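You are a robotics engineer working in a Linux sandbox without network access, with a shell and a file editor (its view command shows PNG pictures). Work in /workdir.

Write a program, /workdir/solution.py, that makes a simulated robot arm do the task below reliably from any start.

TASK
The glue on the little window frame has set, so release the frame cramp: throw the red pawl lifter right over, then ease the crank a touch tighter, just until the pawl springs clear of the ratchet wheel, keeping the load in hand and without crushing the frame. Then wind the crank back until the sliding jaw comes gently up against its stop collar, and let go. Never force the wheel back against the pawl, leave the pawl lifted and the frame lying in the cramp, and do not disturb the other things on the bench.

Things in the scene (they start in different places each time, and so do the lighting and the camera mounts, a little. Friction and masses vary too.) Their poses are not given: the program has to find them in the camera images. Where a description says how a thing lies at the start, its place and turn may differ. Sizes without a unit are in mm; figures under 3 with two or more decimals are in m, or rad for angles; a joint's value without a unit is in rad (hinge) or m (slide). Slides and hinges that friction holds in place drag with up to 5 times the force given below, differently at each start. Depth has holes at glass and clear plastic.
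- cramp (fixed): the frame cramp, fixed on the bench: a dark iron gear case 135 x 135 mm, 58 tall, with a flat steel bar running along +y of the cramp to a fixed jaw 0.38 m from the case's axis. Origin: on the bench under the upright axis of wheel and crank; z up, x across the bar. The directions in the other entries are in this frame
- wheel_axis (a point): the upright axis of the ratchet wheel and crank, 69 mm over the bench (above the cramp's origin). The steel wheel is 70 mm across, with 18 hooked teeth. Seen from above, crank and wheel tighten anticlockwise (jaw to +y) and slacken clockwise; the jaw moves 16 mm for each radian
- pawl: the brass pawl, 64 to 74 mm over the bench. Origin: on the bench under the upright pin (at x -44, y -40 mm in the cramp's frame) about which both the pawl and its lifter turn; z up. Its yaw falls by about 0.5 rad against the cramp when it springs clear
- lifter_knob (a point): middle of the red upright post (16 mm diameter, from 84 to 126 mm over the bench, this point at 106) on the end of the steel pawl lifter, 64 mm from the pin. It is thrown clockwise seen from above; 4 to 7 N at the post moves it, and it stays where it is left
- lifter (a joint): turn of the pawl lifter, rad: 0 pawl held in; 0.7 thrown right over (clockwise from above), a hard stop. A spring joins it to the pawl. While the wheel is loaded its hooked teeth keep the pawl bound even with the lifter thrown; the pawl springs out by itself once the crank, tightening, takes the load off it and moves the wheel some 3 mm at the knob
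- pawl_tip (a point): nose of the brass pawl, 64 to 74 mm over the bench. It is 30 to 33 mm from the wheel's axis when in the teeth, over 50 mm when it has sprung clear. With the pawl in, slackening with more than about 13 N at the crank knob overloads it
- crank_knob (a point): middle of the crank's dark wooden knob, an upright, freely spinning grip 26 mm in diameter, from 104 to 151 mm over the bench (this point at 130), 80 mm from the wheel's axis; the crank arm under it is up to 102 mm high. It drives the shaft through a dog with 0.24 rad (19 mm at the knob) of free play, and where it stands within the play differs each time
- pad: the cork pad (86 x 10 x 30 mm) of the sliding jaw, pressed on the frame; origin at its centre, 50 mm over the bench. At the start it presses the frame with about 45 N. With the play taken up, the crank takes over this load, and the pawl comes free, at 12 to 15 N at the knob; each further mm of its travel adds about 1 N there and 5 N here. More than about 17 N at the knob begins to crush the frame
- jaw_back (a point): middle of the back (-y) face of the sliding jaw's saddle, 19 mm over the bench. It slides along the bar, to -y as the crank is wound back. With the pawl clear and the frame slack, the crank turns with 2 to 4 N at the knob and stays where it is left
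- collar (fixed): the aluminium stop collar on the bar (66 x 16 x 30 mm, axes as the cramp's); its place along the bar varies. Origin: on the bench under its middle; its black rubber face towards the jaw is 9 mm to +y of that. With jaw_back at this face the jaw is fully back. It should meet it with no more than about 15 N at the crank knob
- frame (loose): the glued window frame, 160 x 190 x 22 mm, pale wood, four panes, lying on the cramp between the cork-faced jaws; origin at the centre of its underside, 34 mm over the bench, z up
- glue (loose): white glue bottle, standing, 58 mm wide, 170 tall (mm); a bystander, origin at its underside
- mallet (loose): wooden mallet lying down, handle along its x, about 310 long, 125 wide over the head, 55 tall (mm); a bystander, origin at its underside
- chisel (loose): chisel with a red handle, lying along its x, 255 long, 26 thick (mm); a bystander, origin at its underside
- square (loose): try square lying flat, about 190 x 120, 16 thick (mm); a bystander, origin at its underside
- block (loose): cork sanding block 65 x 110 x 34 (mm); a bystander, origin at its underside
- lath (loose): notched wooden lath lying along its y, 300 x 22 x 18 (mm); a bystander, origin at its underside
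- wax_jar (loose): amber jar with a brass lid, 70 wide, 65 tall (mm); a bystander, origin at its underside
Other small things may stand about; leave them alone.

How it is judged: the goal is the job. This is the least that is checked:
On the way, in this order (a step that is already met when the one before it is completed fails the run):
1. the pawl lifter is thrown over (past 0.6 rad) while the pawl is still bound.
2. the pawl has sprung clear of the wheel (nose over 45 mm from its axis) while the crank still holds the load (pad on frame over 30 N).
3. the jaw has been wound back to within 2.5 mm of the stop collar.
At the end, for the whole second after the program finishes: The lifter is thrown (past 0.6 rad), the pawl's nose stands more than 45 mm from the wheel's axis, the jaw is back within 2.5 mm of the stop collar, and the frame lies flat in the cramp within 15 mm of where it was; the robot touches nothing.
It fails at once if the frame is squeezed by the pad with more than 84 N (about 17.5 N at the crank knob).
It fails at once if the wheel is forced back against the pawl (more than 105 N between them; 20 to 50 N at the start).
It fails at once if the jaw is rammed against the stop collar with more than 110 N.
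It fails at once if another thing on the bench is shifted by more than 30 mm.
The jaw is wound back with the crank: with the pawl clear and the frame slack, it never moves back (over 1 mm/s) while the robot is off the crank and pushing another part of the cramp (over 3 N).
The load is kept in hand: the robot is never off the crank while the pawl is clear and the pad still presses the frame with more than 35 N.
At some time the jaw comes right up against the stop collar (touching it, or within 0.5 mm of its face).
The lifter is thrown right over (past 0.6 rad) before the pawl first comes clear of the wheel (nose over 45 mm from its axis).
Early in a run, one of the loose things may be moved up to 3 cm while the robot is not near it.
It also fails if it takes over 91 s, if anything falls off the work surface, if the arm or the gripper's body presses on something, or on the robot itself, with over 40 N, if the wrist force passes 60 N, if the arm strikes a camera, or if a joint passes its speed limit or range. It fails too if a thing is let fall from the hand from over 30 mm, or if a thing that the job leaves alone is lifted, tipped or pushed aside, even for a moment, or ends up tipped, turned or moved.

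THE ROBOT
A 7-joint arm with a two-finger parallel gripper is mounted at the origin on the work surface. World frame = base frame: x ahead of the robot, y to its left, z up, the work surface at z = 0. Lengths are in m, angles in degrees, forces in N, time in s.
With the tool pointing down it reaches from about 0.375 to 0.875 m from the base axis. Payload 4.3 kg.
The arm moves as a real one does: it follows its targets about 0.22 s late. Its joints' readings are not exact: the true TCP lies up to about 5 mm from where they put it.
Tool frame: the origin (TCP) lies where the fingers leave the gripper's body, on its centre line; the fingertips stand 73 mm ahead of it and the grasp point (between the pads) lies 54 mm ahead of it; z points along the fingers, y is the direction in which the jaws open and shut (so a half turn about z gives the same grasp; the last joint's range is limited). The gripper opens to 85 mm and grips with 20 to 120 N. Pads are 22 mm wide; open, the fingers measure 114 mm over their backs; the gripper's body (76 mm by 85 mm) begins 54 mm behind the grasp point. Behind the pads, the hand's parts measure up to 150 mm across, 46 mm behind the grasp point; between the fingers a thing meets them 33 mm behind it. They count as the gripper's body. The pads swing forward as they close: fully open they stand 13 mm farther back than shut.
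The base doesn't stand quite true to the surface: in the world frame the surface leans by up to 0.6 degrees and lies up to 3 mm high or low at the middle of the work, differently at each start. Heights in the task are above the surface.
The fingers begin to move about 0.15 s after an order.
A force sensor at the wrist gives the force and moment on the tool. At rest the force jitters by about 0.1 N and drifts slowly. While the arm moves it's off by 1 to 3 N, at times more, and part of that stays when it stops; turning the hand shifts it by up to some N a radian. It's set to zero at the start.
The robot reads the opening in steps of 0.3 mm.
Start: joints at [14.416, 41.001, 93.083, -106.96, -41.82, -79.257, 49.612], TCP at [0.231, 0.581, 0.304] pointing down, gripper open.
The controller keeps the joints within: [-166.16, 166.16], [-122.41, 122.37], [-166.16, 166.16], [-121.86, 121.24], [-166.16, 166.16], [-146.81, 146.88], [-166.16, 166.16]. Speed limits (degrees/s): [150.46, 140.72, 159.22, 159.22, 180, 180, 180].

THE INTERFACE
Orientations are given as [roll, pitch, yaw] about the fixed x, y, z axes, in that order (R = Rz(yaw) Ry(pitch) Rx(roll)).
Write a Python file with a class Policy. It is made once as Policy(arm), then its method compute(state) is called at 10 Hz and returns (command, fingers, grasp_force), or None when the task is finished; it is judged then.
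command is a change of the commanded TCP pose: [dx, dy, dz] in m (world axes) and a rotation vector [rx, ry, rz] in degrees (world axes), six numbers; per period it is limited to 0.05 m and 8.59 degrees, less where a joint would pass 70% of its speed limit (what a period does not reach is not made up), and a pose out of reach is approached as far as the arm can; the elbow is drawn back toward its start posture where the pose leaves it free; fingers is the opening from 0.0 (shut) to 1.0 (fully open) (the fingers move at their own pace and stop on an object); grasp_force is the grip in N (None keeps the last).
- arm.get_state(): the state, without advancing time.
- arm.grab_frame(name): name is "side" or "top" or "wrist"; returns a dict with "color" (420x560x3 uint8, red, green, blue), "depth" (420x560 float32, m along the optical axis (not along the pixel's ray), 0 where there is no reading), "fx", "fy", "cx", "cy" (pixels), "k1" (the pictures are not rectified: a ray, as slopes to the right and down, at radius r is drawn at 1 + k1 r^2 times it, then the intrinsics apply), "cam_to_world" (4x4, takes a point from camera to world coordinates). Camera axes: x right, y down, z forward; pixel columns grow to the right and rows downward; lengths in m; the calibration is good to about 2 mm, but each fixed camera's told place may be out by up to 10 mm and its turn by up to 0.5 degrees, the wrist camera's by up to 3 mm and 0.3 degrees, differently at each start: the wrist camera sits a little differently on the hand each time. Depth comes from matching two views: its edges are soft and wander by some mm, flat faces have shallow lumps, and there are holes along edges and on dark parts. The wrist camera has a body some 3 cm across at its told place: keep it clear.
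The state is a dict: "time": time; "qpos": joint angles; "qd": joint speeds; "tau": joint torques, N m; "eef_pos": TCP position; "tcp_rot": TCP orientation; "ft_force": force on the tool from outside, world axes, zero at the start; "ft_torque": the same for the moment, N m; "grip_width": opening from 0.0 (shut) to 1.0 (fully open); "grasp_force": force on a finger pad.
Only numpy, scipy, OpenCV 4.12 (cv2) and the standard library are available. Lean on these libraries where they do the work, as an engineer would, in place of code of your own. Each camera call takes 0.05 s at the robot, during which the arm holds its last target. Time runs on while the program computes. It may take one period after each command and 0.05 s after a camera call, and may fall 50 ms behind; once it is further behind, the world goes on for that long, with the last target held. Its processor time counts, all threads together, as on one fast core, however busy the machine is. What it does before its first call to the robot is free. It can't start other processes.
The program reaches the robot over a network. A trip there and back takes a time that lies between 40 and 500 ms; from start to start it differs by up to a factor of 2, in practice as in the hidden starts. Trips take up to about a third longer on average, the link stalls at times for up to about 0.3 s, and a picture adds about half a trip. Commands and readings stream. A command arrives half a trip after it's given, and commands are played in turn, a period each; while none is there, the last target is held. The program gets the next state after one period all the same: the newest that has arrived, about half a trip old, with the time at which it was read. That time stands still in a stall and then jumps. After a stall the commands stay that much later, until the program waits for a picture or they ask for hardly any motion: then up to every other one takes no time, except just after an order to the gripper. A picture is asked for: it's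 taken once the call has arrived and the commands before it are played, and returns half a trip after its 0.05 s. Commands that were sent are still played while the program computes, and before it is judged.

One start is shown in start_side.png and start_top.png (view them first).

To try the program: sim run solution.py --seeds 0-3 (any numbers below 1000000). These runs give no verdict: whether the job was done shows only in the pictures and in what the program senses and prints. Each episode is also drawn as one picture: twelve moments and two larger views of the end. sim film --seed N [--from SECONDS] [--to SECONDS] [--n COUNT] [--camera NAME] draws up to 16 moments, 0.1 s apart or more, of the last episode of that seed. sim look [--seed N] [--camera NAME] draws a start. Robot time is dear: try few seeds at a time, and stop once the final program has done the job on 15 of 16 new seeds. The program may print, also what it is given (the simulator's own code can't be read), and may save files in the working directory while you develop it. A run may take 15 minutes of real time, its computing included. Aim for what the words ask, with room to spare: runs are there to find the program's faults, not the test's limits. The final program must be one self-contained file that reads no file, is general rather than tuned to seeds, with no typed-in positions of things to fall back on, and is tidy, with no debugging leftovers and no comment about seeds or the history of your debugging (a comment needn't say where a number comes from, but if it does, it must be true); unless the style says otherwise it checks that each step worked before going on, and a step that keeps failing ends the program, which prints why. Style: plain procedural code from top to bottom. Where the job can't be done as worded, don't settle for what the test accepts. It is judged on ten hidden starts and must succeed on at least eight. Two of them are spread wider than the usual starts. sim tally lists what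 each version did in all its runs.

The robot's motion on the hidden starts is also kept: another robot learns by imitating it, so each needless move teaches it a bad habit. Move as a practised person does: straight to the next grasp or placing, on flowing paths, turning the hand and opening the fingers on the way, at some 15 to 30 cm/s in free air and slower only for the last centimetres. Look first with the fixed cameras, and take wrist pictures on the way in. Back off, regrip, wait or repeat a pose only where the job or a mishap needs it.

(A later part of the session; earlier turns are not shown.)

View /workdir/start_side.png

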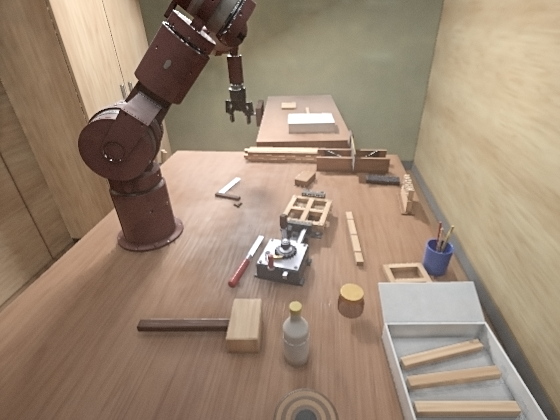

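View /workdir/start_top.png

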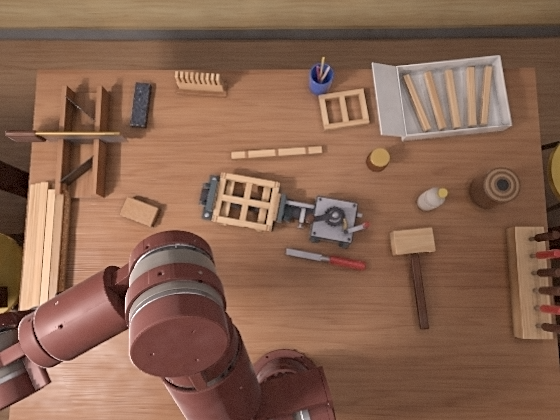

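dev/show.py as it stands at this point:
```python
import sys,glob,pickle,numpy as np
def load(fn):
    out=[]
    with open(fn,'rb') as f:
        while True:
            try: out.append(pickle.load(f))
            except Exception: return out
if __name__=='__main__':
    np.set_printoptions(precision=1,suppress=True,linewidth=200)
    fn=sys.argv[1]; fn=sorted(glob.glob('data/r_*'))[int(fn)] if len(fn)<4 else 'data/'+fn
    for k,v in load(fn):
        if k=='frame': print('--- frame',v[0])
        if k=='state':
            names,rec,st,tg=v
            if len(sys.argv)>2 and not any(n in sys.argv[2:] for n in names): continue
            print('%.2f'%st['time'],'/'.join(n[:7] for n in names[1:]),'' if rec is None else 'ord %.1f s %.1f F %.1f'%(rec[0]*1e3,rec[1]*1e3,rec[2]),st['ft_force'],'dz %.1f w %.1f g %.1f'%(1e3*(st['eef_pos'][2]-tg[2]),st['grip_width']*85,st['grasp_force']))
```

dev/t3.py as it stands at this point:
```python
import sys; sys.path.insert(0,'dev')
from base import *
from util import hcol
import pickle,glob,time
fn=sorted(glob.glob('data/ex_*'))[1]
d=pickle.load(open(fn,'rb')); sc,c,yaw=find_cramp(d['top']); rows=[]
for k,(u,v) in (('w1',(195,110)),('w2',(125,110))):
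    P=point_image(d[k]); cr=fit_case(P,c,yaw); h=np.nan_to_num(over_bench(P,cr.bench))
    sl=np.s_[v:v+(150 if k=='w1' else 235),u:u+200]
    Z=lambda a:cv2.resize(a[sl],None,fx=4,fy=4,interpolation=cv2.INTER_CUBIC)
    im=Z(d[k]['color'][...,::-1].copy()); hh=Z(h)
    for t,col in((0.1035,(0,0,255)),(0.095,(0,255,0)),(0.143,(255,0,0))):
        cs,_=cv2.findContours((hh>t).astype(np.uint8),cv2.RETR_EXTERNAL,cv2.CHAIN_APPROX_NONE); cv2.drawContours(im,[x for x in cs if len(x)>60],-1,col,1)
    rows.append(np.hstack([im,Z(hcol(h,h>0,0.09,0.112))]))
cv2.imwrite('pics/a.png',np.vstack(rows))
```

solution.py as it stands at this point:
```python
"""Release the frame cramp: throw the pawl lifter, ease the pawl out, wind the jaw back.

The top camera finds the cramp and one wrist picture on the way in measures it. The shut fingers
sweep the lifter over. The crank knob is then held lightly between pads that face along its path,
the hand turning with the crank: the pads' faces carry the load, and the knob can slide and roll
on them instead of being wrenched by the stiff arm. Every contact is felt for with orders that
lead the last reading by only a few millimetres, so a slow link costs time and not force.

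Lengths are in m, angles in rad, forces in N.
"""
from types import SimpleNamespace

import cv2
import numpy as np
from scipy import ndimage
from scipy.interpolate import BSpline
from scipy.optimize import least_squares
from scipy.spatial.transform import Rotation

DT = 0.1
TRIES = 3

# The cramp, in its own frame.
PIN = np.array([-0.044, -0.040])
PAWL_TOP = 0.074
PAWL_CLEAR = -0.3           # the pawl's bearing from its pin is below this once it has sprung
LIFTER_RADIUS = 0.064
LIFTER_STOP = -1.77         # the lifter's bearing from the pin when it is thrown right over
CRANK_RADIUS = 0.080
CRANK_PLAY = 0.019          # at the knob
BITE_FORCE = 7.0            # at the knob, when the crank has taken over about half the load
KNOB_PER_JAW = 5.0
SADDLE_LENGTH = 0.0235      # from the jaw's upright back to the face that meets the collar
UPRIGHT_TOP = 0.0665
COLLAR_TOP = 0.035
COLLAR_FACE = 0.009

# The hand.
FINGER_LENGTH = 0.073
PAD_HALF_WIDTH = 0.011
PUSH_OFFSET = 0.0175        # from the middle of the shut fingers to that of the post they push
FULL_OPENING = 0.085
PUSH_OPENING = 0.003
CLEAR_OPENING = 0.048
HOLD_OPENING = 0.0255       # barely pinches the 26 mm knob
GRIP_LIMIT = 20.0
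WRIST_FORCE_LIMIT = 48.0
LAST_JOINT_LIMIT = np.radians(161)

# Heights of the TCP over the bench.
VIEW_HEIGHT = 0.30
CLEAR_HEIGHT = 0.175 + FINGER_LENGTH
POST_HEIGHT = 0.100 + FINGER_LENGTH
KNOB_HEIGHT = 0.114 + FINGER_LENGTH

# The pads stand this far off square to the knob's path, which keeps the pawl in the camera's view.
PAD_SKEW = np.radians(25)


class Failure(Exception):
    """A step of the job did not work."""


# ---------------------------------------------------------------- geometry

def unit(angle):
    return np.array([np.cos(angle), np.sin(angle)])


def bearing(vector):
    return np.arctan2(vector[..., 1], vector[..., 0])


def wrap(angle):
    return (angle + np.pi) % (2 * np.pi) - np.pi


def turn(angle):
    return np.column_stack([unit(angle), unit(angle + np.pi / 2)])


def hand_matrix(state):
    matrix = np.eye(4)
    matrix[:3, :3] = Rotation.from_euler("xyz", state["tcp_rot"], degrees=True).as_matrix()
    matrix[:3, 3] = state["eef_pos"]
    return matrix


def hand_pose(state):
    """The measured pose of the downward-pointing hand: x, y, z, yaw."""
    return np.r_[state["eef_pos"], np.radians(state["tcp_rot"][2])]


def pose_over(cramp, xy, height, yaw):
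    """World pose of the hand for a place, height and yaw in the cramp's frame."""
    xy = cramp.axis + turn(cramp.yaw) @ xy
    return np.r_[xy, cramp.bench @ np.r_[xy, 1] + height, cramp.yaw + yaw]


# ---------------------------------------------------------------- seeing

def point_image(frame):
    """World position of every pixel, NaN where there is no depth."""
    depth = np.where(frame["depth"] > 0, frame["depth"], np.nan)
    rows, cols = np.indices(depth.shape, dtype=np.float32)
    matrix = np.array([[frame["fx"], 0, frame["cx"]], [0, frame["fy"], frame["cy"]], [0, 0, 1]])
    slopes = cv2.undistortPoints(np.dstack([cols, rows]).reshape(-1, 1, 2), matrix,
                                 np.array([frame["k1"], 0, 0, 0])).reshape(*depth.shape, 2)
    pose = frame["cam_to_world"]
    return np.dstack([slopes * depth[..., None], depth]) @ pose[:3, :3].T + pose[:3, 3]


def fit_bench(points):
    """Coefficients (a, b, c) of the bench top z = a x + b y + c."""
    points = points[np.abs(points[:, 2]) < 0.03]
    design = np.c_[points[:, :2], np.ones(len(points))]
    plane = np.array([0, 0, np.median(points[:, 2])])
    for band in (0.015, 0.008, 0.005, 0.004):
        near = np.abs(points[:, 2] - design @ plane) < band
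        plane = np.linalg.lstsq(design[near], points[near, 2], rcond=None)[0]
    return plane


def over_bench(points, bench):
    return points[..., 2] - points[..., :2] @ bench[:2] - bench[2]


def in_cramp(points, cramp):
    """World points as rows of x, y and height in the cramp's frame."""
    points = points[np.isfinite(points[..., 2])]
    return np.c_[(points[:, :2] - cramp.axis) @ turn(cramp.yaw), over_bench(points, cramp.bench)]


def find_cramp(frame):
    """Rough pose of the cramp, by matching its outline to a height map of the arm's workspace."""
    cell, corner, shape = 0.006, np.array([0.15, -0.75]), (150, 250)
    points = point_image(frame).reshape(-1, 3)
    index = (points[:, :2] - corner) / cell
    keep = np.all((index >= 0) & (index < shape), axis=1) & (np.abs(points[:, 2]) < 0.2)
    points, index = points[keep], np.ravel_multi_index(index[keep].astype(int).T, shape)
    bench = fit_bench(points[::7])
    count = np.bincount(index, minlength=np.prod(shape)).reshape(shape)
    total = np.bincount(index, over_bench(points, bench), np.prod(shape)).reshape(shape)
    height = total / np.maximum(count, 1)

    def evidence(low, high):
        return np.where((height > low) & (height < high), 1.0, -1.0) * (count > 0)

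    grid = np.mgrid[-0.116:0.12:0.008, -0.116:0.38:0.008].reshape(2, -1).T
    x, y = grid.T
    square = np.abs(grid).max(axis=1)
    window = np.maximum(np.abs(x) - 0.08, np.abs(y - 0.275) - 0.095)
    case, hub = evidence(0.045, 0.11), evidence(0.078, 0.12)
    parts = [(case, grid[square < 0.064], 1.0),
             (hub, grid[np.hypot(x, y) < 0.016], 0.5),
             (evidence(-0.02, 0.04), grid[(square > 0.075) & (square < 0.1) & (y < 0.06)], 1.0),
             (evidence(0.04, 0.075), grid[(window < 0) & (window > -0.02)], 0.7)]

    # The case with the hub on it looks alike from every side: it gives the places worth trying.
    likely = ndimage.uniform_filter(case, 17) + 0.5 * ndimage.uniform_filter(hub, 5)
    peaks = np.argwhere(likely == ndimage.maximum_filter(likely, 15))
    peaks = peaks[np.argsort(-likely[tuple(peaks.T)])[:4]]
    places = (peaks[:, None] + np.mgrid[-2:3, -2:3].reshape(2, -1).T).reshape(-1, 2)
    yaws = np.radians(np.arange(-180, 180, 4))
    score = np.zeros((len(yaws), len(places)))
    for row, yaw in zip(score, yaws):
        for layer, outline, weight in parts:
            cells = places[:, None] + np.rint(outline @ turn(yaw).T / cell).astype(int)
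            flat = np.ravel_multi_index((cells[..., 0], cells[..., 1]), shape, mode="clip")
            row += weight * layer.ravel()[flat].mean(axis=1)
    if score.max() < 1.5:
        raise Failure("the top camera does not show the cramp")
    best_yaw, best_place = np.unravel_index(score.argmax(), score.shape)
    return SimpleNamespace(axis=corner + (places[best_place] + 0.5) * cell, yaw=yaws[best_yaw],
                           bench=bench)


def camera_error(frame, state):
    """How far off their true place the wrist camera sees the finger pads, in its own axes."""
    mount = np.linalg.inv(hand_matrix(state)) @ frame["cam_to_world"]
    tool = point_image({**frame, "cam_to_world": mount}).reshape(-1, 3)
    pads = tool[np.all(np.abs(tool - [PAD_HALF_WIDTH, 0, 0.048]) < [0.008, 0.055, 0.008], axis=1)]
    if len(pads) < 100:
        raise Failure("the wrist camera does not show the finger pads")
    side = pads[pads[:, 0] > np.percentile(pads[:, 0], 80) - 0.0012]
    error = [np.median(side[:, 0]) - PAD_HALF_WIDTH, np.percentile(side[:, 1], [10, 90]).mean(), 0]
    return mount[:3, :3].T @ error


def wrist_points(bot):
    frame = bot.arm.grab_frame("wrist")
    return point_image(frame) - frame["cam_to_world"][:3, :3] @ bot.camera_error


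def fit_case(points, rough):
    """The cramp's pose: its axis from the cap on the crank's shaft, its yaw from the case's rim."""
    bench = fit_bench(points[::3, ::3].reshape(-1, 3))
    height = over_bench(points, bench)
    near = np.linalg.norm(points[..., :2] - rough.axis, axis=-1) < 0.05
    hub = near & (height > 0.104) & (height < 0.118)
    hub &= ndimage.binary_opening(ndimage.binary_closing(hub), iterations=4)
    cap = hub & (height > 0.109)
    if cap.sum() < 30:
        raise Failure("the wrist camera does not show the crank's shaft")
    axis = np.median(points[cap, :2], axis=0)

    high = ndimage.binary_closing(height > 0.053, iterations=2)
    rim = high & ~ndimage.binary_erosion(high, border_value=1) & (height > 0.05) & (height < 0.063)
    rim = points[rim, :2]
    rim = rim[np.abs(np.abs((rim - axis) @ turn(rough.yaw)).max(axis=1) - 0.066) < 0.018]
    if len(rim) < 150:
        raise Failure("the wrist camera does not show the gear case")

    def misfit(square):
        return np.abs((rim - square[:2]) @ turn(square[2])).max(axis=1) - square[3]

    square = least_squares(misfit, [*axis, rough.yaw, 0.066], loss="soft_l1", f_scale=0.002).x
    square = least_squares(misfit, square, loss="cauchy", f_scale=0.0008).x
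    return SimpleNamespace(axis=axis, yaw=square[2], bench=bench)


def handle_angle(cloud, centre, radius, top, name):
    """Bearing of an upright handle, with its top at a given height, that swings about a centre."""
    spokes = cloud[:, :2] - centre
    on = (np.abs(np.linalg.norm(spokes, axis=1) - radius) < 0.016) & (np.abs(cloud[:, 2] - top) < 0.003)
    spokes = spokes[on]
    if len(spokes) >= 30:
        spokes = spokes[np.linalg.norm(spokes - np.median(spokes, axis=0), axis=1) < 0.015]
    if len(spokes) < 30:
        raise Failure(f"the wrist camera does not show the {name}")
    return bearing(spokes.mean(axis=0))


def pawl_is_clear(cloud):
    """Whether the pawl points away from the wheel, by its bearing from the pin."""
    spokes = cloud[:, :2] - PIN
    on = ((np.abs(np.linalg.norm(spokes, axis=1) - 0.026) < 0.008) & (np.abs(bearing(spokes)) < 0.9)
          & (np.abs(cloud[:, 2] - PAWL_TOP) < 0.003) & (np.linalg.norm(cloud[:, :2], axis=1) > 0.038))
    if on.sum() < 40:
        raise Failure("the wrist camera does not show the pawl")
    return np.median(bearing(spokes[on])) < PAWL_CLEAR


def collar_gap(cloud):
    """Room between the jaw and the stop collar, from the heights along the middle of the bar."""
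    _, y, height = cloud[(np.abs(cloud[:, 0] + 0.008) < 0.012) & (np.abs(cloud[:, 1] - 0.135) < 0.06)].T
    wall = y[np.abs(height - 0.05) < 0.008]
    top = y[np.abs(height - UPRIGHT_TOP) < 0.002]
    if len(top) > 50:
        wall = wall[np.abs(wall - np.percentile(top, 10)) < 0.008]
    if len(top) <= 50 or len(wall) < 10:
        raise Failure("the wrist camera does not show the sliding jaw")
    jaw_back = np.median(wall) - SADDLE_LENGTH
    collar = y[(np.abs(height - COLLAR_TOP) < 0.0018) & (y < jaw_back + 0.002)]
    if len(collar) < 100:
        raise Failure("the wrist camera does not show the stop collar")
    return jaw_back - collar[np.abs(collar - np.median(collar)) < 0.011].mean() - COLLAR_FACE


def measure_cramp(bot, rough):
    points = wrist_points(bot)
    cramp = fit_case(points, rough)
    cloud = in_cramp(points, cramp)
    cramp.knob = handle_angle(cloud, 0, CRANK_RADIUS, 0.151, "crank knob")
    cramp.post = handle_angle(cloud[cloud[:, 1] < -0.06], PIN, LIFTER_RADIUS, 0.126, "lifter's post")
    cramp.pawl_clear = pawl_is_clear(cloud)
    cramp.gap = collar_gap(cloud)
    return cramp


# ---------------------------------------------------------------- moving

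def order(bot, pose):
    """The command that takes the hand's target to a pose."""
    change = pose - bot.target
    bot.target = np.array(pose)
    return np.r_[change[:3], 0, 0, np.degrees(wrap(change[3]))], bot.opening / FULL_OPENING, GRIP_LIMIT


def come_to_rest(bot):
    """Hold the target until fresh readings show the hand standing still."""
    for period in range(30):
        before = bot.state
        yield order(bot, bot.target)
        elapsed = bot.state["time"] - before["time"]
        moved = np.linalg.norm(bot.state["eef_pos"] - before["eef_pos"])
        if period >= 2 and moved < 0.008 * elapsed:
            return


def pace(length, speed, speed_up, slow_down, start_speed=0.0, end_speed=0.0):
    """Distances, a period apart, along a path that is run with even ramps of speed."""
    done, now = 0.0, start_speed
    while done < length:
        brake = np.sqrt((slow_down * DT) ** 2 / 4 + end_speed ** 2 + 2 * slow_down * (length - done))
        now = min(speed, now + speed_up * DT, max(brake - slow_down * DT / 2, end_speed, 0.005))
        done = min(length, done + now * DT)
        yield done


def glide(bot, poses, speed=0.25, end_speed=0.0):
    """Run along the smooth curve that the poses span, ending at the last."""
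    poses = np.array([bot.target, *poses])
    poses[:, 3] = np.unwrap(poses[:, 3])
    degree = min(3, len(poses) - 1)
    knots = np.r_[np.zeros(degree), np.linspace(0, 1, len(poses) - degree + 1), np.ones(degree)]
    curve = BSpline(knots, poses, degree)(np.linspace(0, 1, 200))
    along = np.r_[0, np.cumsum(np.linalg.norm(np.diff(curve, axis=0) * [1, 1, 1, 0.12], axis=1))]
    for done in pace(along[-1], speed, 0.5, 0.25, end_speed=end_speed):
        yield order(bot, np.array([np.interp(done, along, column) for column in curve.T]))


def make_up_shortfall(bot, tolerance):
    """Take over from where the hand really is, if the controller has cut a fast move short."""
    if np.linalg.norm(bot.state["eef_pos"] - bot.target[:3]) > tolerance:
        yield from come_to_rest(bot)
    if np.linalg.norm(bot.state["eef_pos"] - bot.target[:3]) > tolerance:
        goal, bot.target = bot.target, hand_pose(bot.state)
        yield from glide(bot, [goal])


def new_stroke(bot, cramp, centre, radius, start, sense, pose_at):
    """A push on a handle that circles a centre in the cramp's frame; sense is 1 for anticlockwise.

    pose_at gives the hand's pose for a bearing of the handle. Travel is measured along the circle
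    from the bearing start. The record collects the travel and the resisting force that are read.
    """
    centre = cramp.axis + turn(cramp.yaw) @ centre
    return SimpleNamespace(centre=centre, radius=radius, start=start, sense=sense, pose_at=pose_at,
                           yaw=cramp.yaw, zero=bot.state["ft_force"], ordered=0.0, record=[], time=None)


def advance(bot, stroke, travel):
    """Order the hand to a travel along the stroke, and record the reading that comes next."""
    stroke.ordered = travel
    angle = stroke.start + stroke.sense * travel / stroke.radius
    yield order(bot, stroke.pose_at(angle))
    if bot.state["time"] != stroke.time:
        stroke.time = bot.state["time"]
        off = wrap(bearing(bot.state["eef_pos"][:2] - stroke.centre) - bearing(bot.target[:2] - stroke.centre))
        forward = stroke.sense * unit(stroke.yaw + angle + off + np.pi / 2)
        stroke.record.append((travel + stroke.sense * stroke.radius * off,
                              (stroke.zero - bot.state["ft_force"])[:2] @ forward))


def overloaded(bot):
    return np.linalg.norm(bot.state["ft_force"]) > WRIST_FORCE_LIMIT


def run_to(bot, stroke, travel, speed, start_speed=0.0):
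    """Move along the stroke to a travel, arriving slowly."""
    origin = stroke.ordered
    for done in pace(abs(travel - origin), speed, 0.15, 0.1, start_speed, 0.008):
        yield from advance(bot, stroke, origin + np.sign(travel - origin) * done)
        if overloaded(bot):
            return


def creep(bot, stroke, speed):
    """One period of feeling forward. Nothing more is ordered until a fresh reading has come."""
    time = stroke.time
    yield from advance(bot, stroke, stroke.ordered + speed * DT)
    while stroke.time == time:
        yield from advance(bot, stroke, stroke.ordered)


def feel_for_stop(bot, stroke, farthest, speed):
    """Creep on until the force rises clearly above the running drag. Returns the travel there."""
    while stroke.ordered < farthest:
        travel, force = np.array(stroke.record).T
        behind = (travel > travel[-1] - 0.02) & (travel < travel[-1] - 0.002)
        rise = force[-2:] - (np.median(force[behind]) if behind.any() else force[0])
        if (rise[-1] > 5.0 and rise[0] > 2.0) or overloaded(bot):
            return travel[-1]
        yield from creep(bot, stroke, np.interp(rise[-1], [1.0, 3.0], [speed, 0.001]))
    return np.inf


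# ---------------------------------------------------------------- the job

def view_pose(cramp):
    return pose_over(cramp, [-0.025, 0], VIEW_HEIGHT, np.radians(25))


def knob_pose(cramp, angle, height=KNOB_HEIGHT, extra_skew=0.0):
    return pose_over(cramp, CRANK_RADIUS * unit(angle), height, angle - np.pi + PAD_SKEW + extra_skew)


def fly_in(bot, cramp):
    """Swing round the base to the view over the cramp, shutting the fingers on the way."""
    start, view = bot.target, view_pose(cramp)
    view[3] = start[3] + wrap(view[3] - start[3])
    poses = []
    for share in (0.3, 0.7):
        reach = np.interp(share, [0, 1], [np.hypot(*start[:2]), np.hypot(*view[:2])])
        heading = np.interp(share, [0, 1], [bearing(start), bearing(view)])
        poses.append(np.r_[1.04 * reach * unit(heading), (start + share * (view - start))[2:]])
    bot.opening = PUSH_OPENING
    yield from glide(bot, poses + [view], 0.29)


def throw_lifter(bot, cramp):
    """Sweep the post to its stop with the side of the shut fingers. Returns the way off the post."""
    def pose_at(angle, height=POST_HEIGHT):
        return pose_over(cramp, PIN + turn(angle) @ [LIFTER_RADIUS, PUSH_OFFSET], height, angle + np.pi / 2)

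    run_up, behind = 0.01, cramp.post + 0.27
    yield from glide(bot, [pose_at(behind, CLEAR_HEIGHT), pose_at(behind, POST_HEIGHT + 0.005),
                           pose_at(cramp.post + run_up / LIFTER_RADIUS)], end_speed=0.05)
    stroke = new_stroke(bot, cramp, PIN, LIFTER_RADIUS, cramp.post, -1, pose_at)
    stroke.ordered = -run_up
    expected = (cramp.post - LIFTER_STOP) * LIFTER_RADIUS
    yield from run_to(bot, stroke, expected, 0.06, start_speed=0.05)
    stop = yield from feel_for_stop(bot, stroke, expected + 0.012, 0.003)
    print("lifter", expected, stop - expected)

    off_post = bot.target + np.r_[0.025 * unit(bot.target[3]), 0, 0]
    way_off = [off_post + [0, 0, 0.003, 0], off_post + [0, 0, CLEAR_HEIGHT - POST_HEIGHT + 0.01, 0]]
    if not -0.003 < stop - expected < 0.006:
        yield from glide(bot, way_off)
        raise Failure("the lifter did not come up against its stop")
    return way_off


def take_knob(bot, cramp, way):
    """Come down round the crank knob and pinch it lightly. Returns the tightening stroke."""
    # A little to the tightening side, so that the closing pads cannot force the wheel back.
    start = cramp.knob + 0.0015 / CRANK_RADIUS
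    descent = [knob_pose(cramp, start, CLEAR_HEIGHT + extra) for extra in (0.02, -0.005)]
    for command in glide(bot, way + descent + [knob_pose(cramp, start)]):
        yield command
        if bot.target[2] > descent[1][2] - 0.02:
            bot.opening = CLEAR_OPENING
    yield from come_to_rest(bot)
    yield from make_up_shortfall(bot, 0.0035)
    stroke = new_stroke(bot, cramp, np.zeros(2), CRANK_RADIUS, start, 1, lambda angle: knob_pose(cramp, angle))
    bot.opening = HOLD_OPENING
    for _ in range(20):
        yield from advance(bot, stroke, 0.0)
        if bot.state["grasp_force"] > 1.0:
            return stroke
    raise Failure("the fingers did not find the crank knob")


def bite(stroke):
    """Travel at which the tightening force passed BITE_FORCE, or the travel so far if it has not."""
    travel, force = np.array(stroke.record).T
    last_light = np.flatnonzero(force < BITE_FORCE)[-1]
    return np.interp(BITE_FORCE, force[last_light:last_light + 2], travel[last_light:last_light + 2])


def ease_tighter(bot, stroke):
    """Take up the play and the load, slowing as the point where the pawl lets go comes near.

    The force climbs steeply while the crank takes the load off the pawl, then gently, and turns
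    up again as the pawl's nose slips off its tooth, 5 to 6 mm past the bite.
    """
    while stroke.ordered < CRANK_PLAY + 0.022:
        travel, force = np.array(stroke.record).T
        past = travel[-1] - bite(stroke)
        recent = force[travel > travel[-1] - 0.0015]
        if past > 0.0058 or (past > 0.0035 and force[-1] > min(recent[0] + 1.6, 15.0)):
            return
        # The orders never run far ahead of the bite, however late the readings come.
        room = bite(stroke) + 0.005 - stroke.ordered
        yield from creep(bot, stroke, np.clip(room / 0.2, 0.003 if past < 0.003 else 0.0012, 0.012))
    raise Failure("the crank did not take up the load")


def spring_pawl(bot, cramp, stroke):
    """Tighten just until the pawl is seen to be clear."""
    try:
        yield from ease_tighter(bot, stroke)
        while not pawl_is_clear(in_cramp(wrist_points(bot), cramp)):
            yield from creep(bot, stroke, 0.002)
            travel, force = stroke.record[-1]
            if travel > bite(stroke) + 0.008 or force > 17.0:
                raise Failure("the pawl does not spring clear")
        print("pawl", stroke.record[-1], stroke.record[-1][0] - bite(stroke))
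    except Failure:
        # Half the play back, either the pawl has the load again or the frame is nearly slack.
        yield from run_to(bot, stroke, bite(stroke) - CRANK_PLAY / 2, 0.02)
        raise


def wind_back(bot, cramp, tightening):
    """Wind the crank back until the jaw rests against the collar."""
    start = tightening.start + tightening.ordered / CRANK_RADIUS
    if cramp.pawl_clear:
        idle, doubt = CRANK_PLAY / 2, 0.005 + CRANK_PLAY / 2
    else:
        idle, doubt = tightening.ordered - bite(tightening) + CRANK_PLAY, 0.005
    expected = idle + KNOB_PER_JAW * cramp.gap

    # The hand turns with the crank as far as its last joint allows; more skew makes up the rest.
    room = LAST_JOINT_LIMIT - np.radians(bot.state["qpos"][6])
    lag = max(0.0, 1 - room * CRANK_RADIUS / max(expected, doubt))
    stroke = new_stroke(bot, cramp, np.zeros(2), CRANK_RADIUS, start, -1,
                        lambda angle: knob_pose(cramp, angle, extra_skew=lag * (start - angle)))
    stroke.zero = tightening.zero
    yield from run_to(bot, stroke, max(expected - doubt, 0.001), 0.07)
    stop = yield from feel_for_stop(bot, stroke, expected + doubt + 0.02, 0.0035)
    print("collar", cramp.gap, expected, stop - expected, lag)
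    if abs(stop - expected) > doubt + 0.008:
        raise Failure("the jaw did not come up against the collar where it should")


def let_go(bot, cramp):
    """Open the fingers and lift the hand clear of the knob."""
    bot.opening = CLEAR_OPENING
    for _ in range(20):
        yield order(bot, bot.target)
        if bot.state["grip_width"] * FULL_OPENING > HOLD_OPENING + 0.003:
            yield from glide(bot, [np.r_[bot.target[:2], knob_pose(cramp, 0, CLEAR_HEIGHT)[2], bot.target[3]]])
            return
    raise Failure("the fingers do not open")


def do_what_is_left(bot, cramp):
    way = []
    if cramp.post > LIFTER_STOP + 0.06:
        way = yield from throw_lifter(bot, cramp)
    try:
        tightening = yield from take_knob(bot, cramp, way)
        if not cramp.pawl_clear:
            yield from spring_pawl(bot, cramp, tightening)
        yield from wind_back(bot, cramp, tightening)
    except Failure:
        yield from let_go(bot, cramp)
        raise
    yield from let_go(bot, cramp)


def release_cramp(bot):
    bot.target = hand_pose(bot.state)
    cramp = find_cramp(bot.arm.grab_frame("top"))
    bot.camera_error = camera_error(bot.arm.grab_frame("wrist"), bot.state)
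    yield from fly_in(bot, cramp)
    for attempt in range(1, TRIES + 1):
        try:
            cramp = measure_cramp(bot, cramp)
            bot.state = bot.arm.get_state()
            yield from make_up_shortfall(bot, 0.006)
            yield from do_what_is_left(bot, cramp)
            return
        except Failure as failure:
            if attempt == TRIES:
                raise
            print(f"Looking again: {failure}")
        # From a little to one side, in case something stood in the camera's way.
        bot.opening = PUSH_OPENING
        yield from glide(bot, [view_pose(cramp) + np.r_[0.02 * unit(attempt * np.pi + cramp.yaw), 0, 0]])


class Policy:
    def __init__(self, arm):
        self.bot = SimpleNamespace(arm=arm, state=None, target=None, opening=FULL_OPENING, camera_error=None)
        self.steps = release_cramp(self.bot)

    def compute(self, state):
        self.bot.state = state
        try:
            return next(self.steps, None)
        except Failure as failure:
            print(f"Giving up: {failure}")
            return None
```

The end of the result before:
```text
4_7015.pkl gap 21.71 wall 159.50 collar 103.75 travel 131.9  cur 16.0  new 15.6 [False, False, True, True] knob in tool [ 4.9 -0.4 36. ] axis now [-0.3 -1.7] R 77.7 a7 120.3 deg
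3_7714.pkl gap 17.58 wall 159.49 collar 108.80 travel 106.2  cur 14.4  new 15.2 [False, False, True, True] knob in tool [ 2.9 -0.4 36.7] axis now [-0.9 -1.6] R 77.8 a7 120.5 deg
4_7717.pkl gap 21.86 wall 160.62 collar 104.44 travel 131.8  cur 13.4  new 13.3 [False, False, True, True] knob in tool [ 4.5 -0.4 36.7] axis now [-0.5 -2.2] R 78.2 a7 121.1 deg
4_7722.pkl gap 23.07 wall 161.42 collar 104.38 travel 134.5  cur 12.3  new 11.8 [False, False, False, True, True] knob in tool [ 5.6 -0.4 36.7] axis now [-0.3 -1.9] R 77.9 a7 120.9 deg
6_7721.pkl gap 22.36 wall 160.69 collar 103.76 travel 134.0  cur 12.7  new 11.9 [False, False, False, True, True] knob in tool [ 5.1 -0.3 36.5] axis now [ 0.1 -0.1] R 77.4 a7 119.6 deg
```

```bash
cd /workdir; sed -i 's/SADDLE_LENGTH = 0.0235/SADDLE_LENGTH = 0.0245/' solution.py; sim run dev/wrap.py --seeds 5-8 | grep -v drawn; python3 dev/summ.py 4; python3 dev/cal.py -4
```

```text
seed 5: ran (24.15 s, 0.14 s of it while the program computed)
  peaks (forces smoothed over 0.04 s; joint_speed as a share of its limit): {'wrist_N': 34.89, 'joint_speed': 0.42}
  printed:
    r_1799227989562_10955.pkl
    lifter 0.04559162571181652 0.00017661415511499579
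    pawl (np.float64(0.017638973963830552), np.float64(14.311032104502509)) 0.005517007874155039
    collar 0.02343342970078472 0.14397374108769623 -0.0015562614172014988 0.1947829780528758
    done at 20.9 s
    END pawl clear True lifter 0.72 gap 0.9
seed 6: ran (24.72 s, 0.13 s of it while the program computed)
  peaks (forces smoothed over 0.04 s; joint_speed as a share of its limit): {'wrist_N': 33.54, 'joint_speed': 0.53}
  printed:
    r_1799227989881_10958.pkl
    lifter 0.045333819249842394 0.000670826499041613
    pawl (np.float64(0.008789676567624383), np.float64(14.690745648900755)) 0.005456725129079692
    collar 0.018729483067441384 0.12086550888049859 0.001964317991055578 0.0
    done at 21.3 s
    END pawl clear True lifter 0.69 gap 1.4
seed 7: ran (23.97 s, 0.14 s of it while the program computed)
  peaks (forces smoothed over 0.04 s; joint_speed as a share of its limit): {'wrist_N': 29.02, 'joint_speed': 0.42}
  printed:
    r_1799227989942_10956.pkl
    lifter 0.044868442395067064 0.0006466731485092678
    pawl (np.float64(0.013298091634920265), np.float64(13.354412248543467)) 0.005856627052619506
    collar 0.014844410885552795 0.10259257378544204 0.0015203932843526752 0.0
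    done at 20.8 s
    END pawl clear True lifter 0.70 gap 1.2
seed 8: ran (23.99 s, 0.09 s of it while the program computed)
  peaks (forces smoothed over 0.04 s; joint_speed as a share of its limit): {'wrist_N': 22.78, 'joint_speed': 0.48}
  printed:
    r_1799227990053_10959.pkl
    lifter 0.045347161174042624 0.0009683122203301767
    pawl (np.float64(0.011875444749613216), np.float64(14.338241594974148)) 0.00535772414205562
    collar 0.022459589796923328 0.1394528312466109 0.0018375542570216452 0.0
    done at 20.7 s
    END pawl clear True lifter 0.70 gap 1.2
4 run
r_1799227989562_10955.pkl T 20.9 xy 0.56 0.06 yaw -6 knob 111 post -1.058 gap 23.4
   lifter drag 18.9 feel 0.9s | descent off 3.3 grip Ft -1.0..0.0 pinch 3.3 | tighten 3.9s max 15.6 | drag 5.3 feel 3.4s stopF 8.4 | q7 158 q4 -121.6 maxF 35
r_1799227989881_10958.pkl T 21.3 xy 0.50 -0.05 yaw -3 knob 117 post -1.062 gap 18.7
   lifter drag 14.2 feel 2.0s | descent off 4.5 grip Ft -0.7..0.4 pinch 3.8 | tighten 3.2s max 16.4 | drag 1.9 feel 2.9s stopF 10.7 | q7 151 q4 -121.7 maxF 33
r_1799227989942_10956.pkl T 20.8 xy 0.58 -0.03 yaw -6 knob 114 post -1.069 gap 14.8
   lifter drag 12.8 feel 1.2s | descent off 3.7 grip Ft -1.1..0.0 pinch 3.9 | tighten 4.7s max 17.4 | drag 1.8 feel 2.3s stopF 9.2 | q7 155 q4 -121.6 maxF 28
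r_1799227990053_10959.pkl T 20.7 xy 0.53 -0.07 yaw 6 knob 115 post -1.061 gap 22.5
   lifter drag 8.6 feel 1.7s | descent off 4.8 grip Ft -0.6..0.1 pinch 3.5 | tighten 3.4s max 15.5 | drag 0.3 feel 2.3s stopF 8.4 | q7 157 q4 -121.6 maxF 24
_10955.pkl gap 23.43 wall 161.42 collar 104.38 travel 134.5  cur 17.3  new 11.8 [False, True, True] knob in tool [ 5.2 -0.3 36.6] axis now [-0.5 -1.7] R 77.9 a7 121.0 deg
_10958.pkl gap 18.73 wall 159.48 collar 107.20 travel 114.5  cur 20.8  new 15.5 [False, True, True] knob in tool [ 3.8 -0.5 36.4] axis now [-0.6 -1.8] R 77.8 a7 120.1 deg
_10956.pkl gap 14.84 wall 160.15 collar 111.77 travel 94.5  cur 20.3  new 15.1 [False, True, True] knob in tool [ 6.1 -0.2 35.2] axis now [-0.4 -1. ] R 77.9 a7 120.3 deg
_10959.pkl gap 22.46 wall 159.21 collar 103.09 travel 133.0  cur 20.7  new 14.9 [False, True, True] knob in tool [ 2.5 -0.3 35.8] axis now [-1.6 -1.6] R 78.1 a7 120.5 deg
```

```bash
cd /workdir; python3 dev/show.py r_1799227989942_10956.pkl spring_pawl wind_back | cut -c1-130 | sed -n 22,68p;  python3 dev/show.py r_1799227989562_10955.pkl wind_back let_go| cut -c1-130 | sed -n 25,75p
python3 - <<'E'
import sys; sys.path.insert(0,'dev')
from show import *
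import cv2
ims=[[v[1] for k,v in load(fn) if k=='frame'][-1]['color'][...,::-1] for fn in sorted(glob.glob('data/r_*'))[-4:]]
ims=[cv2.resize(i[:330,:],None,fx=1.5,fy=1.5,interpolation=cv2.INTER_CUBIC) for i in ims]
cv2.imwrite('pics/a.png',np.vstack([np.hstack(ims[:2]),np.hstack(ims[2:])]))
E
```

View /workdir/pics/a.png

```text
12.30 do_what/spring_/ease_ti/creep/advance ord 13.5 s 10.4 F 11.8 [10.6  3.6 -3.8] dz -1.6 w 25.6 g 7.5
12.40 do_what/spring_/ease_ti/creep/advance ord 13.6 s 10.6 F 11.8 [10.7  3.5 -4.6] dz -1.6 w 25.6 g 7.6
12.49 do_what/spring_/ease_ti/creep/advance ord 13.7 s 10.8 F 11.7 [10.7  3.3 -5. ] dz -1.6 w 25.6 g 7.7
12.60 do_what/spring_/ease_ti/creep/advance ord 13.8 s 11.0 F 12.0 [11.3  2.7 -6.3] dz -1.6 w 25.6 g 7.8
12.69 do_what/spring_/ease_ti/creep/advance ord 13.9 s 11.1 F 12.1 [11.4  2.8 -6.8] dz -1.6 w 25.6 g 7.9
12.79 do_what/spring_/ease_ti/creep/advance ord 14.1 s 11.3 F 12.1 [11.7  2.3 -7.6] dz -1.5 w 25.6 g 8.0
12.90 do_what/spring_/ease_ti/creep/advance ord 14.2 s 11.4 F 12.3 [11.9  2.3 -8. ] dz -1.5 w 25.6 g 8.2
13.00 do_what/spring_/ease_ti/creep/advance ord 14.3 s 11.5 F 12.5 [12.2  2.1 -8.4] dz -1.5 w 25.6 g 8.2
13.09 do_what/spring_/ease_ti/creep/advance ord 14.4 s 11.5 F 12.3 [12.2  1.7 -8.7] dz -1.5 w 25.6 g 8.3
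13.20 do_what/spring_/ease_ti/creep/advance ord 14.5 s 11.6 F 12.3 [12.3  1.4 -9.5] dz -1.5 w 25.6 g 8.3
13.29 do_what/spring_/ease_ti/creep/advance ord 14.7 s 11.7 F 12.6 [12.8  1.2 -9.9] dz -1.5 w 25.6 g 8.4
13.40 do_what/spring_/ease_ti/creep/advance ord 14.8 s 11.7 F 12.2 [ 12.6   0.8 -10.5] dz -1.5 w 25.6 g 8.5
13.50 do_what/spring_/ease_ti/creep/advance ord 14.9 s 11.8 F 12.5 [ 12.9   0.6 -11. ] dz -1.5 w 25.6 g 8.5
13.60 do_what/spring_/ease_ti/creep/advance ord 15.0 s 11.9 F 12.5 [ 13.1   0.3 -11.5] dz -1.5 w 25.6 g 8.7
13.70 do_what/spring_/ease_ti/creep/advance ord 15.1 s 11.9 F 12.4 [ 13.1   0.1 -11.8] dz -1.4 w 25.6 g 8.8
13.80 do_what/spring_/ease_ti/creep/advance ord 15.3 s 12.0 F 12.5 [ 13.4  -0.2 -12.4] dz -1.4 w 25.6 g 8.8
13.90 do_what/spring_/ease_ti/creep/advance ord 15.4 s 12.0 F 12.3 [ 13.3  -0.5 -13.1] dz -1.4 w 25.6 g 8.9
14.00 do_what/spring_/ease_ti/creep/advance ord 15.5 s 12.1 F 12.4 [ 13.7  -1.  -13.5] dz -1.4 w 25.6 g 9.1
14.09 do_what/spring_/ease_ti/creep/advance ord 15.6 s 12.2 F 12.4 [ 14.1  -1.7 -12.1] dz -1.4 w 25.6 g 9.2
14.19 do_what/spring_/ease_ti/creep/advance ord 15.7 s 12.2 F 12.4 [ 14.1  -1.8 -12.6] dz -1.3 w 25.6 g 9.2
14.29 do_what/spring_/ease_ti/creep/advance ord 15.9 s 12.3 F 12.4 [ 14.5  -2.5 -13.2] dz -1.3 w 25.6 g 9.3
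14.40 do_what/spring_/ease_ti/creep/advance ord 16.0 s 12.4 F 12.7 [ 13.9  -0.5 -12.2] dz -1.3 w 25.6 g 9.6
14.50 do_what/spring_/ease_ti/creep/advance ord 16.1 s 12.5 F 12.5 [ 13.6  -0.4 -12. ] dz -1.3 w 25.6 g 9.6
14.60 do_what/spring_/ease_ti/creep/advance ord 16.2 s 12.6 F 12.7 [ 13.6  -0.1 -12.5] dz -1.3 w 25.6 g 9.6
14.69 do_what/spring_/ease_ti/creep/advance ord 16.3 s 12.7 F 12.7 [ 13.5   0.  -12.2] dz -1.3 w 25.6 g 9.6
14.80 do_what/spring_/ease_ti/creep/advance ord 16.5 s 12.9 F 12.9 [ 13.5   0.5 -12.1] dz -1.3 w 25.6 g 9.7
14.90 do_what/spring_/ease_ti/creep/advance ord 16.6 s 13.0 F 13.0 [ 13.5   0.8 -11.8] dz -1.3 w 25.6 g 9.7
15.00 do_what/spring_/ease_ti/creep/advance ord 16.7 s 13.1 F 13.0 [ 13.4   1.  -12.1] dz -1.3 w 25.6 g 9.7
15.10 do_what/spring_/ease_ti/creep/advance ord 16.8 s 13.2 F 13.2 [ 13.4   1.4 -11.8] dz -1.3 w 25.6 g 9.7
--- frame wrist
15.20 do_what/wind_ba/run_to/advance  [ 13.5   1.7 -11.9] dz -1.3 w 25.6 g 9.8
15.56 do_what/wind_ba/run_to/advance ord 4.5 s 3.3 F -15.0 [ 14.3   3.6 -12.9] dz -1.3 w 25.6 g 10.1
15.66 do_what/wind_ba/run_to/advance ord 9.0 s 3.3 F -15.6 [ 14.4   4.8 -12.3] dz -1.3 w 25.6 g 10.4
15.76 do_what/wind_ba/run_to/advance ord 15.0 s 2.8 F -16.9 [11.4 13.1 -3. ] dz -1.5 w 25.6 g 11.8
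15.85 do_what/wind_ba/run_to/advance ord 22.0 s 2.4 F -16.0 [10.3 12.9  7.2] dz -1.7 w 25.6 g 12.1
15.96 do_what/wind_ba/run_to/advance ord 29.0 s 5.0 F -10.2 [  6.    9.3 -13.9] dz -1.3 w 25.6 g 10.0
16.06 do_what/wind_ba/run_to/advance ord 36.0 s 9.1 F -6.9 [  2.4  10.  -11.4] dz -1.3 w 25.6 g 9.3
16.15 do_what/wind_ba/run_to/advance ord 43.0 s 13.7 F -4.4 [ 0.8  8.4 -5.6] dz -1.5 w 25.6 g 6.9
16.25 do_what/wind_ba/run_to/advance ord 50.0 s 19.8 F 0.8 [-2.7  4.3 -5.3] dz -1.6 w 25.6 g 3.9
16.36 do_what/wind_ba/run_to/advance ord 57.0 s 26.9 F 2.1 [-3.7  5.5 -1.7] dz -1.7 w 25.6 g 4.2
16.46 do_what/wind_ba/run_to/advance ord 64.0 s 33.9 F 1.3 [-2.3  4.3 -0.9] dz -1.6 w 25.6 g 3.7
16.56 do_what/wind_ba/run_to/advance ord 71.0 s 40.9 F 0.7 [-1.2  5.  -1.2] dz -1.6 w 25.6 g 3.7
16.66 do_what/wind_ba/run_to/advance ord 77.9 s 47.8 F 0.6 [-0.7  4.6  2.8] dz -1.6 w 25.6 g 3.0
16.76 do_what/wind_ba/run_to/advance ord 83.7 s 54.9 F 1.3 [-1.2  2.6 -1.8] dz -1.5 w 25.6 g 2.7
16.85 do_what/wind_ba/run_to/advance ord 88.6 s 61.2 F 1.8 [-1.6  2.   1.8] dz -1.5 w 25.6 g 2.9
16.96 do_what/wind_ba/run_to/advance ord 92.4 s 67.7 F 2.0 [-3.9 -4.9  5.3] dz -1.7 w 25.6 g 3.6
17.06 do_what/wind_ba/run_to/advance ord 95.3 s 73.3 F 2.1 [-1.3  2.9  6. ] dz -2.1 w 25.6 g 3.8
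15.91 do_what/wind_ba/run_to/advance ord 130.3 s 101.7 F 2.0 [0.7 2.  8.3] dz 1.7 w 25.6 g 9.4
16.02 do_what/wind_ba/run_to/advance ord 134.1 s 109.3 F 1.7 [2.2 2.8 9. ] dz 1.7 w 25.6 g 9.7
16.12 do_what/wind_ba/run_to/advance ord 136.8 s 116.1 F 0.8 [3.5 2.4 9.3] dz 1.6 w 25.6 g 9.9
16.21 do_what/wind_ba/run_to/advance ord 138.6 s 121.6 F 0.8 [4.1 2.4 8.9] dz 1.6 w 25.6 g 10.1
16.32 do_what/wind_ba/run_to/advance ord 139.0 s 127.1 F 0.9 [4.3 2.3 8.5] dz 1.6 w 25.6 g 10.2
16.41 do_what/wind_ba/feel_fo/creep/advance ord 139.3 s 131.1 F 0.4 [ 0.1 -0.7 -0.1] dz 1.7 w 25.6 g 9.8
16.51 do_what/wind_ba/feel_fo/creep/advance ord 139.7 s 134.7 F 1.2 [-5.2 -2.1 -8. ] dz 1.9 w 25.6 g 9.9
16.62 do_what/wind_ba/feel_fo/creep/advance ord 140.0 s 137.8 F 0.8 [ -9.7  -4.2 -12.9] dz 2.1 w 25.6 g 10.6
16.72 do_what/wind_ba/feel_fo/creep/advance ord 140.4 s 139.1 F 1.0 [-10.   -3.8  -7.2] dz 1.9 w 25.6 g 10.9
16.82 do_what/wind_ba/feel_fo/creep/advance ord 140.7 s 139.5 F 1.0 [-10.3  -3.9  -7.3] dz 2.0 w 25.6 g 10.9
16.91 do_what/wind_ba/feel_fo/creep/advance ord 141.1 s 139.7 F 1.0 [-10.   -3.7  -9.7] dz 2.0 w 25.6 g 10.8
17.01 do_what/wind_ba/feel_fo/creep/advance ord 141.4 s 140.0 F 1.1 [-9.5 -3.3 -8.5] dz 2.0 w 25.6 g 10.8
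17.12 do_what/wind_ba/feel_fo/creep/advance ord 141.8 s 140.5 F 0.8 [-9.9 -3.8 -8.7] dz 2.0 w 25.6 g 10.9
17.21 do_what/wind_ba/feel_fo/creep/advance ord 142.1 s 140.8 F 0.8 [-9.9 -3.7 -8.7] dz 2.0 w 25.6 g 10.9
17.32 do_what/wind_ba/feel_fo/creep/advance ord 142.5 s 141.2 F 0.9 [-10.3  -3.7  -7.9] dz 2.0 w 25.6 g 10.9
17.40 do_what/wind_ba/feel_fo/creep/advance ord 142.8 s 141.5 F 1.3 [-10.3  -3.3  -8.2] dz 2.0 w 25.6 g 10.9
17.52 do_what/wind_ba/feel_fo/creep/advance ord 143.2 s 141.9 F 1.3 [-10.2  -3.1  -8.1] dz 2.0 w 25.6 g 11.0
17.61 do_what/wind_ba/feel_fo/creep/advance ord 143.4 s 142.0 F 3.1 [-11.3  -1.7  -7.7] dz 2.0 w 25.6 g 11.2
17.71 do_what/wind_ba/feel_fo/creep/advance ord 143.5 s 142.1 F 4.0 [-11.5  -0.8  -7.4] dz 2.0 w 25.6 g 11.4
17.82 do_what/wind_ba/feel_fo/creep/advance ord 143.6 s 142.3 F 5.3 [-11.5   0.7  -5.6] dz 2.0 w 25.6 g 11.5
17.92 do_what/wind_ba/feel_fo/creep/advance ord 143.7 s 142.3 F 5.3 [-11.2   0.8  -5.4] dz 2.0 w 25.6 g 11.5
18.01 do_what/wind_ba/feel_fo/creep/advance ord 143.8 s 142.3 F 5.5 [-11.2   1.   -5.2] dz 2.0 w 25.6 g 11.5
18.12 do_what/wind_ba/feel_fo/creep/advance ord 143.9 s 142.3 F 5.4 [-11.2   0.9  -5.3] dz 2.0 w 25.6 g 11.5
18.20 do_what/wind_ba/feel_fo/creep/advance ord 144.0 s 142.3 F 5.4 [-11.2   0.8  -5.2] dz 2.0 w 25.6 g 11.5
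18.31 do_what/wind_ba/feel_fo/creep/advance ord 144.1 s 142.3 F 5.6 [-11.3   1.   -5.3] dz 2.0 w 25.6 g 11.5
18.40 do_what/wind_ba/feel_fo/creep/advance ord 144.2 s 142.3 F 5.4 [-11.2   0.9  -5.2] dz 2.0 w 25.6 g 11.5
18.52 do_what/wind_ba/feel_fo/creep/advance ord 144.3 s 142.3 F 5.3 [-11.1   0.8  -5.3] dz 2.0 w 25.6 g 11.5
18.60 do_what/wind_ba/feel_fo/creep/advance ord 144.4 s 142.3 F 5.4 [-11.    0.9  -5.3] dz 2.0 w 25.6 g 11.5
18.71 do_what/wind_ba/feel_fo/creep/advance ord 144.5 s 142.3 F 5.4 [-11.    1.   -5.3] dz 2.0 w 25.6 g 11.5
18.82 do_what/wind_ba/feel_fo/creep/advance ord 144.6 s 142.3 F 5.4 [-11.1   1.   -5.3] dz 2.0 w 25.6 g 11.5
18.90 do_what/wind_ba/feel_fo/creep/advance ord 144.7 s 142.3 F 5.4 [-11.1   0.9  -5.3] dz 2.0 w 25.6 g 11.5
19.02 do_what/wind_ba/feel_fo/creep/advance ord 144.8 s 142.3 F 5.5 [-11.    1.   -5.3] dz 2.0 w 25.6 g 11.5
19.12 do_what/wind_ba/feel_fo/creep/advance ord 144.9 s 142.3 F 5.3 [-11.    0.8  -5.3] dz 2.0 w 25.6 g 11.5
19.22 do_what/wind_ba/feel_fo/creep/advance ord 145.0 s 142.3 F 5.3 [-10.9   0.9  -5.2] dz 2.0 w 25.6 g 11.5
19.31 do_what/wind_ba/feel_fo/creep/advance ord 145.1 s 142.3 F 5.3 [-11.    0.9  -5.2] dz 2.0 w 25.6 g 11.5
19.41 do_what/wind_ba/feel_fo/creep/advance ord 145.2 s 142.3 F 5.3 [-11.    0.8  -5.1] dz 2.0 w 25.6 g 11.5
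19.52 do_what/wind_ba/feel_fo/creep/advance ord 145.3 s 142.3 F 5.3 [-10.9   0.9  -5.3] dz 2.0 w 25.6 g 11.5
19.62 do_what/wind_ba/feel_fo/creep/advance ord 145.4 s 142.3 F 5.5 [-11.    1.1  -5.2] dz 2.0 w 25.6 g 11.5
19.71 do_what/wind_ba/feel_fo/creep/advance ord 145.5 s 142.3 F 5.3 [-10.8   0.9  -5.3] dz 2.0 w 25.6 g 11.5
19.82 do_what/let_go  [-10.1   2.4  -4.2] dz 2.0 w 25.6 g 11.6
19.92 do_what/let_go  [-9.2  4.3 -2.6] dz 2.0 w 25.6 g 11.6
20.00 do_what/let_go  [-9.1  4.7 -2.1] dz 1.9 w 25.6 g 11.6
20.11 do_what/let_go/glide  [ 0.5 -1.8  0.6] dz -3.0 w 29.2 g 0.0
20.22 do_what/let_go/glide  [ 0.5 -1.3  0. ] dz -13.2 w 45.1 g 0.0
20.32 do_what/let_go/glide  [ 0.3 -1.4 -0.2] dz -27.9 w 48.0 g 0.0
20.41 do_what/let_go/glide  [ 0.8 -1.1 -0.3] dz -39.0 w 48.0 g 0.0
20.52 do_what/let_go/glide  [ 0.8 -0.7 -0.6] dz -45.9 w 48.0 g 0.0
20.61 do_what/let_go/glide  [ 1.  -0.2 -1.1] dz -45.3 w 48.0 g 0.0
20.72 do_what/let_go/glide  [-0.1 -3.4 -1.2] dz -34.6 w 48.0 g 0.0
20.82 do_what/let_go/glide  [-0.6 -2.6 -2. ] dz -21.6 w 48.0 g 0.0
--- frame wrist
```

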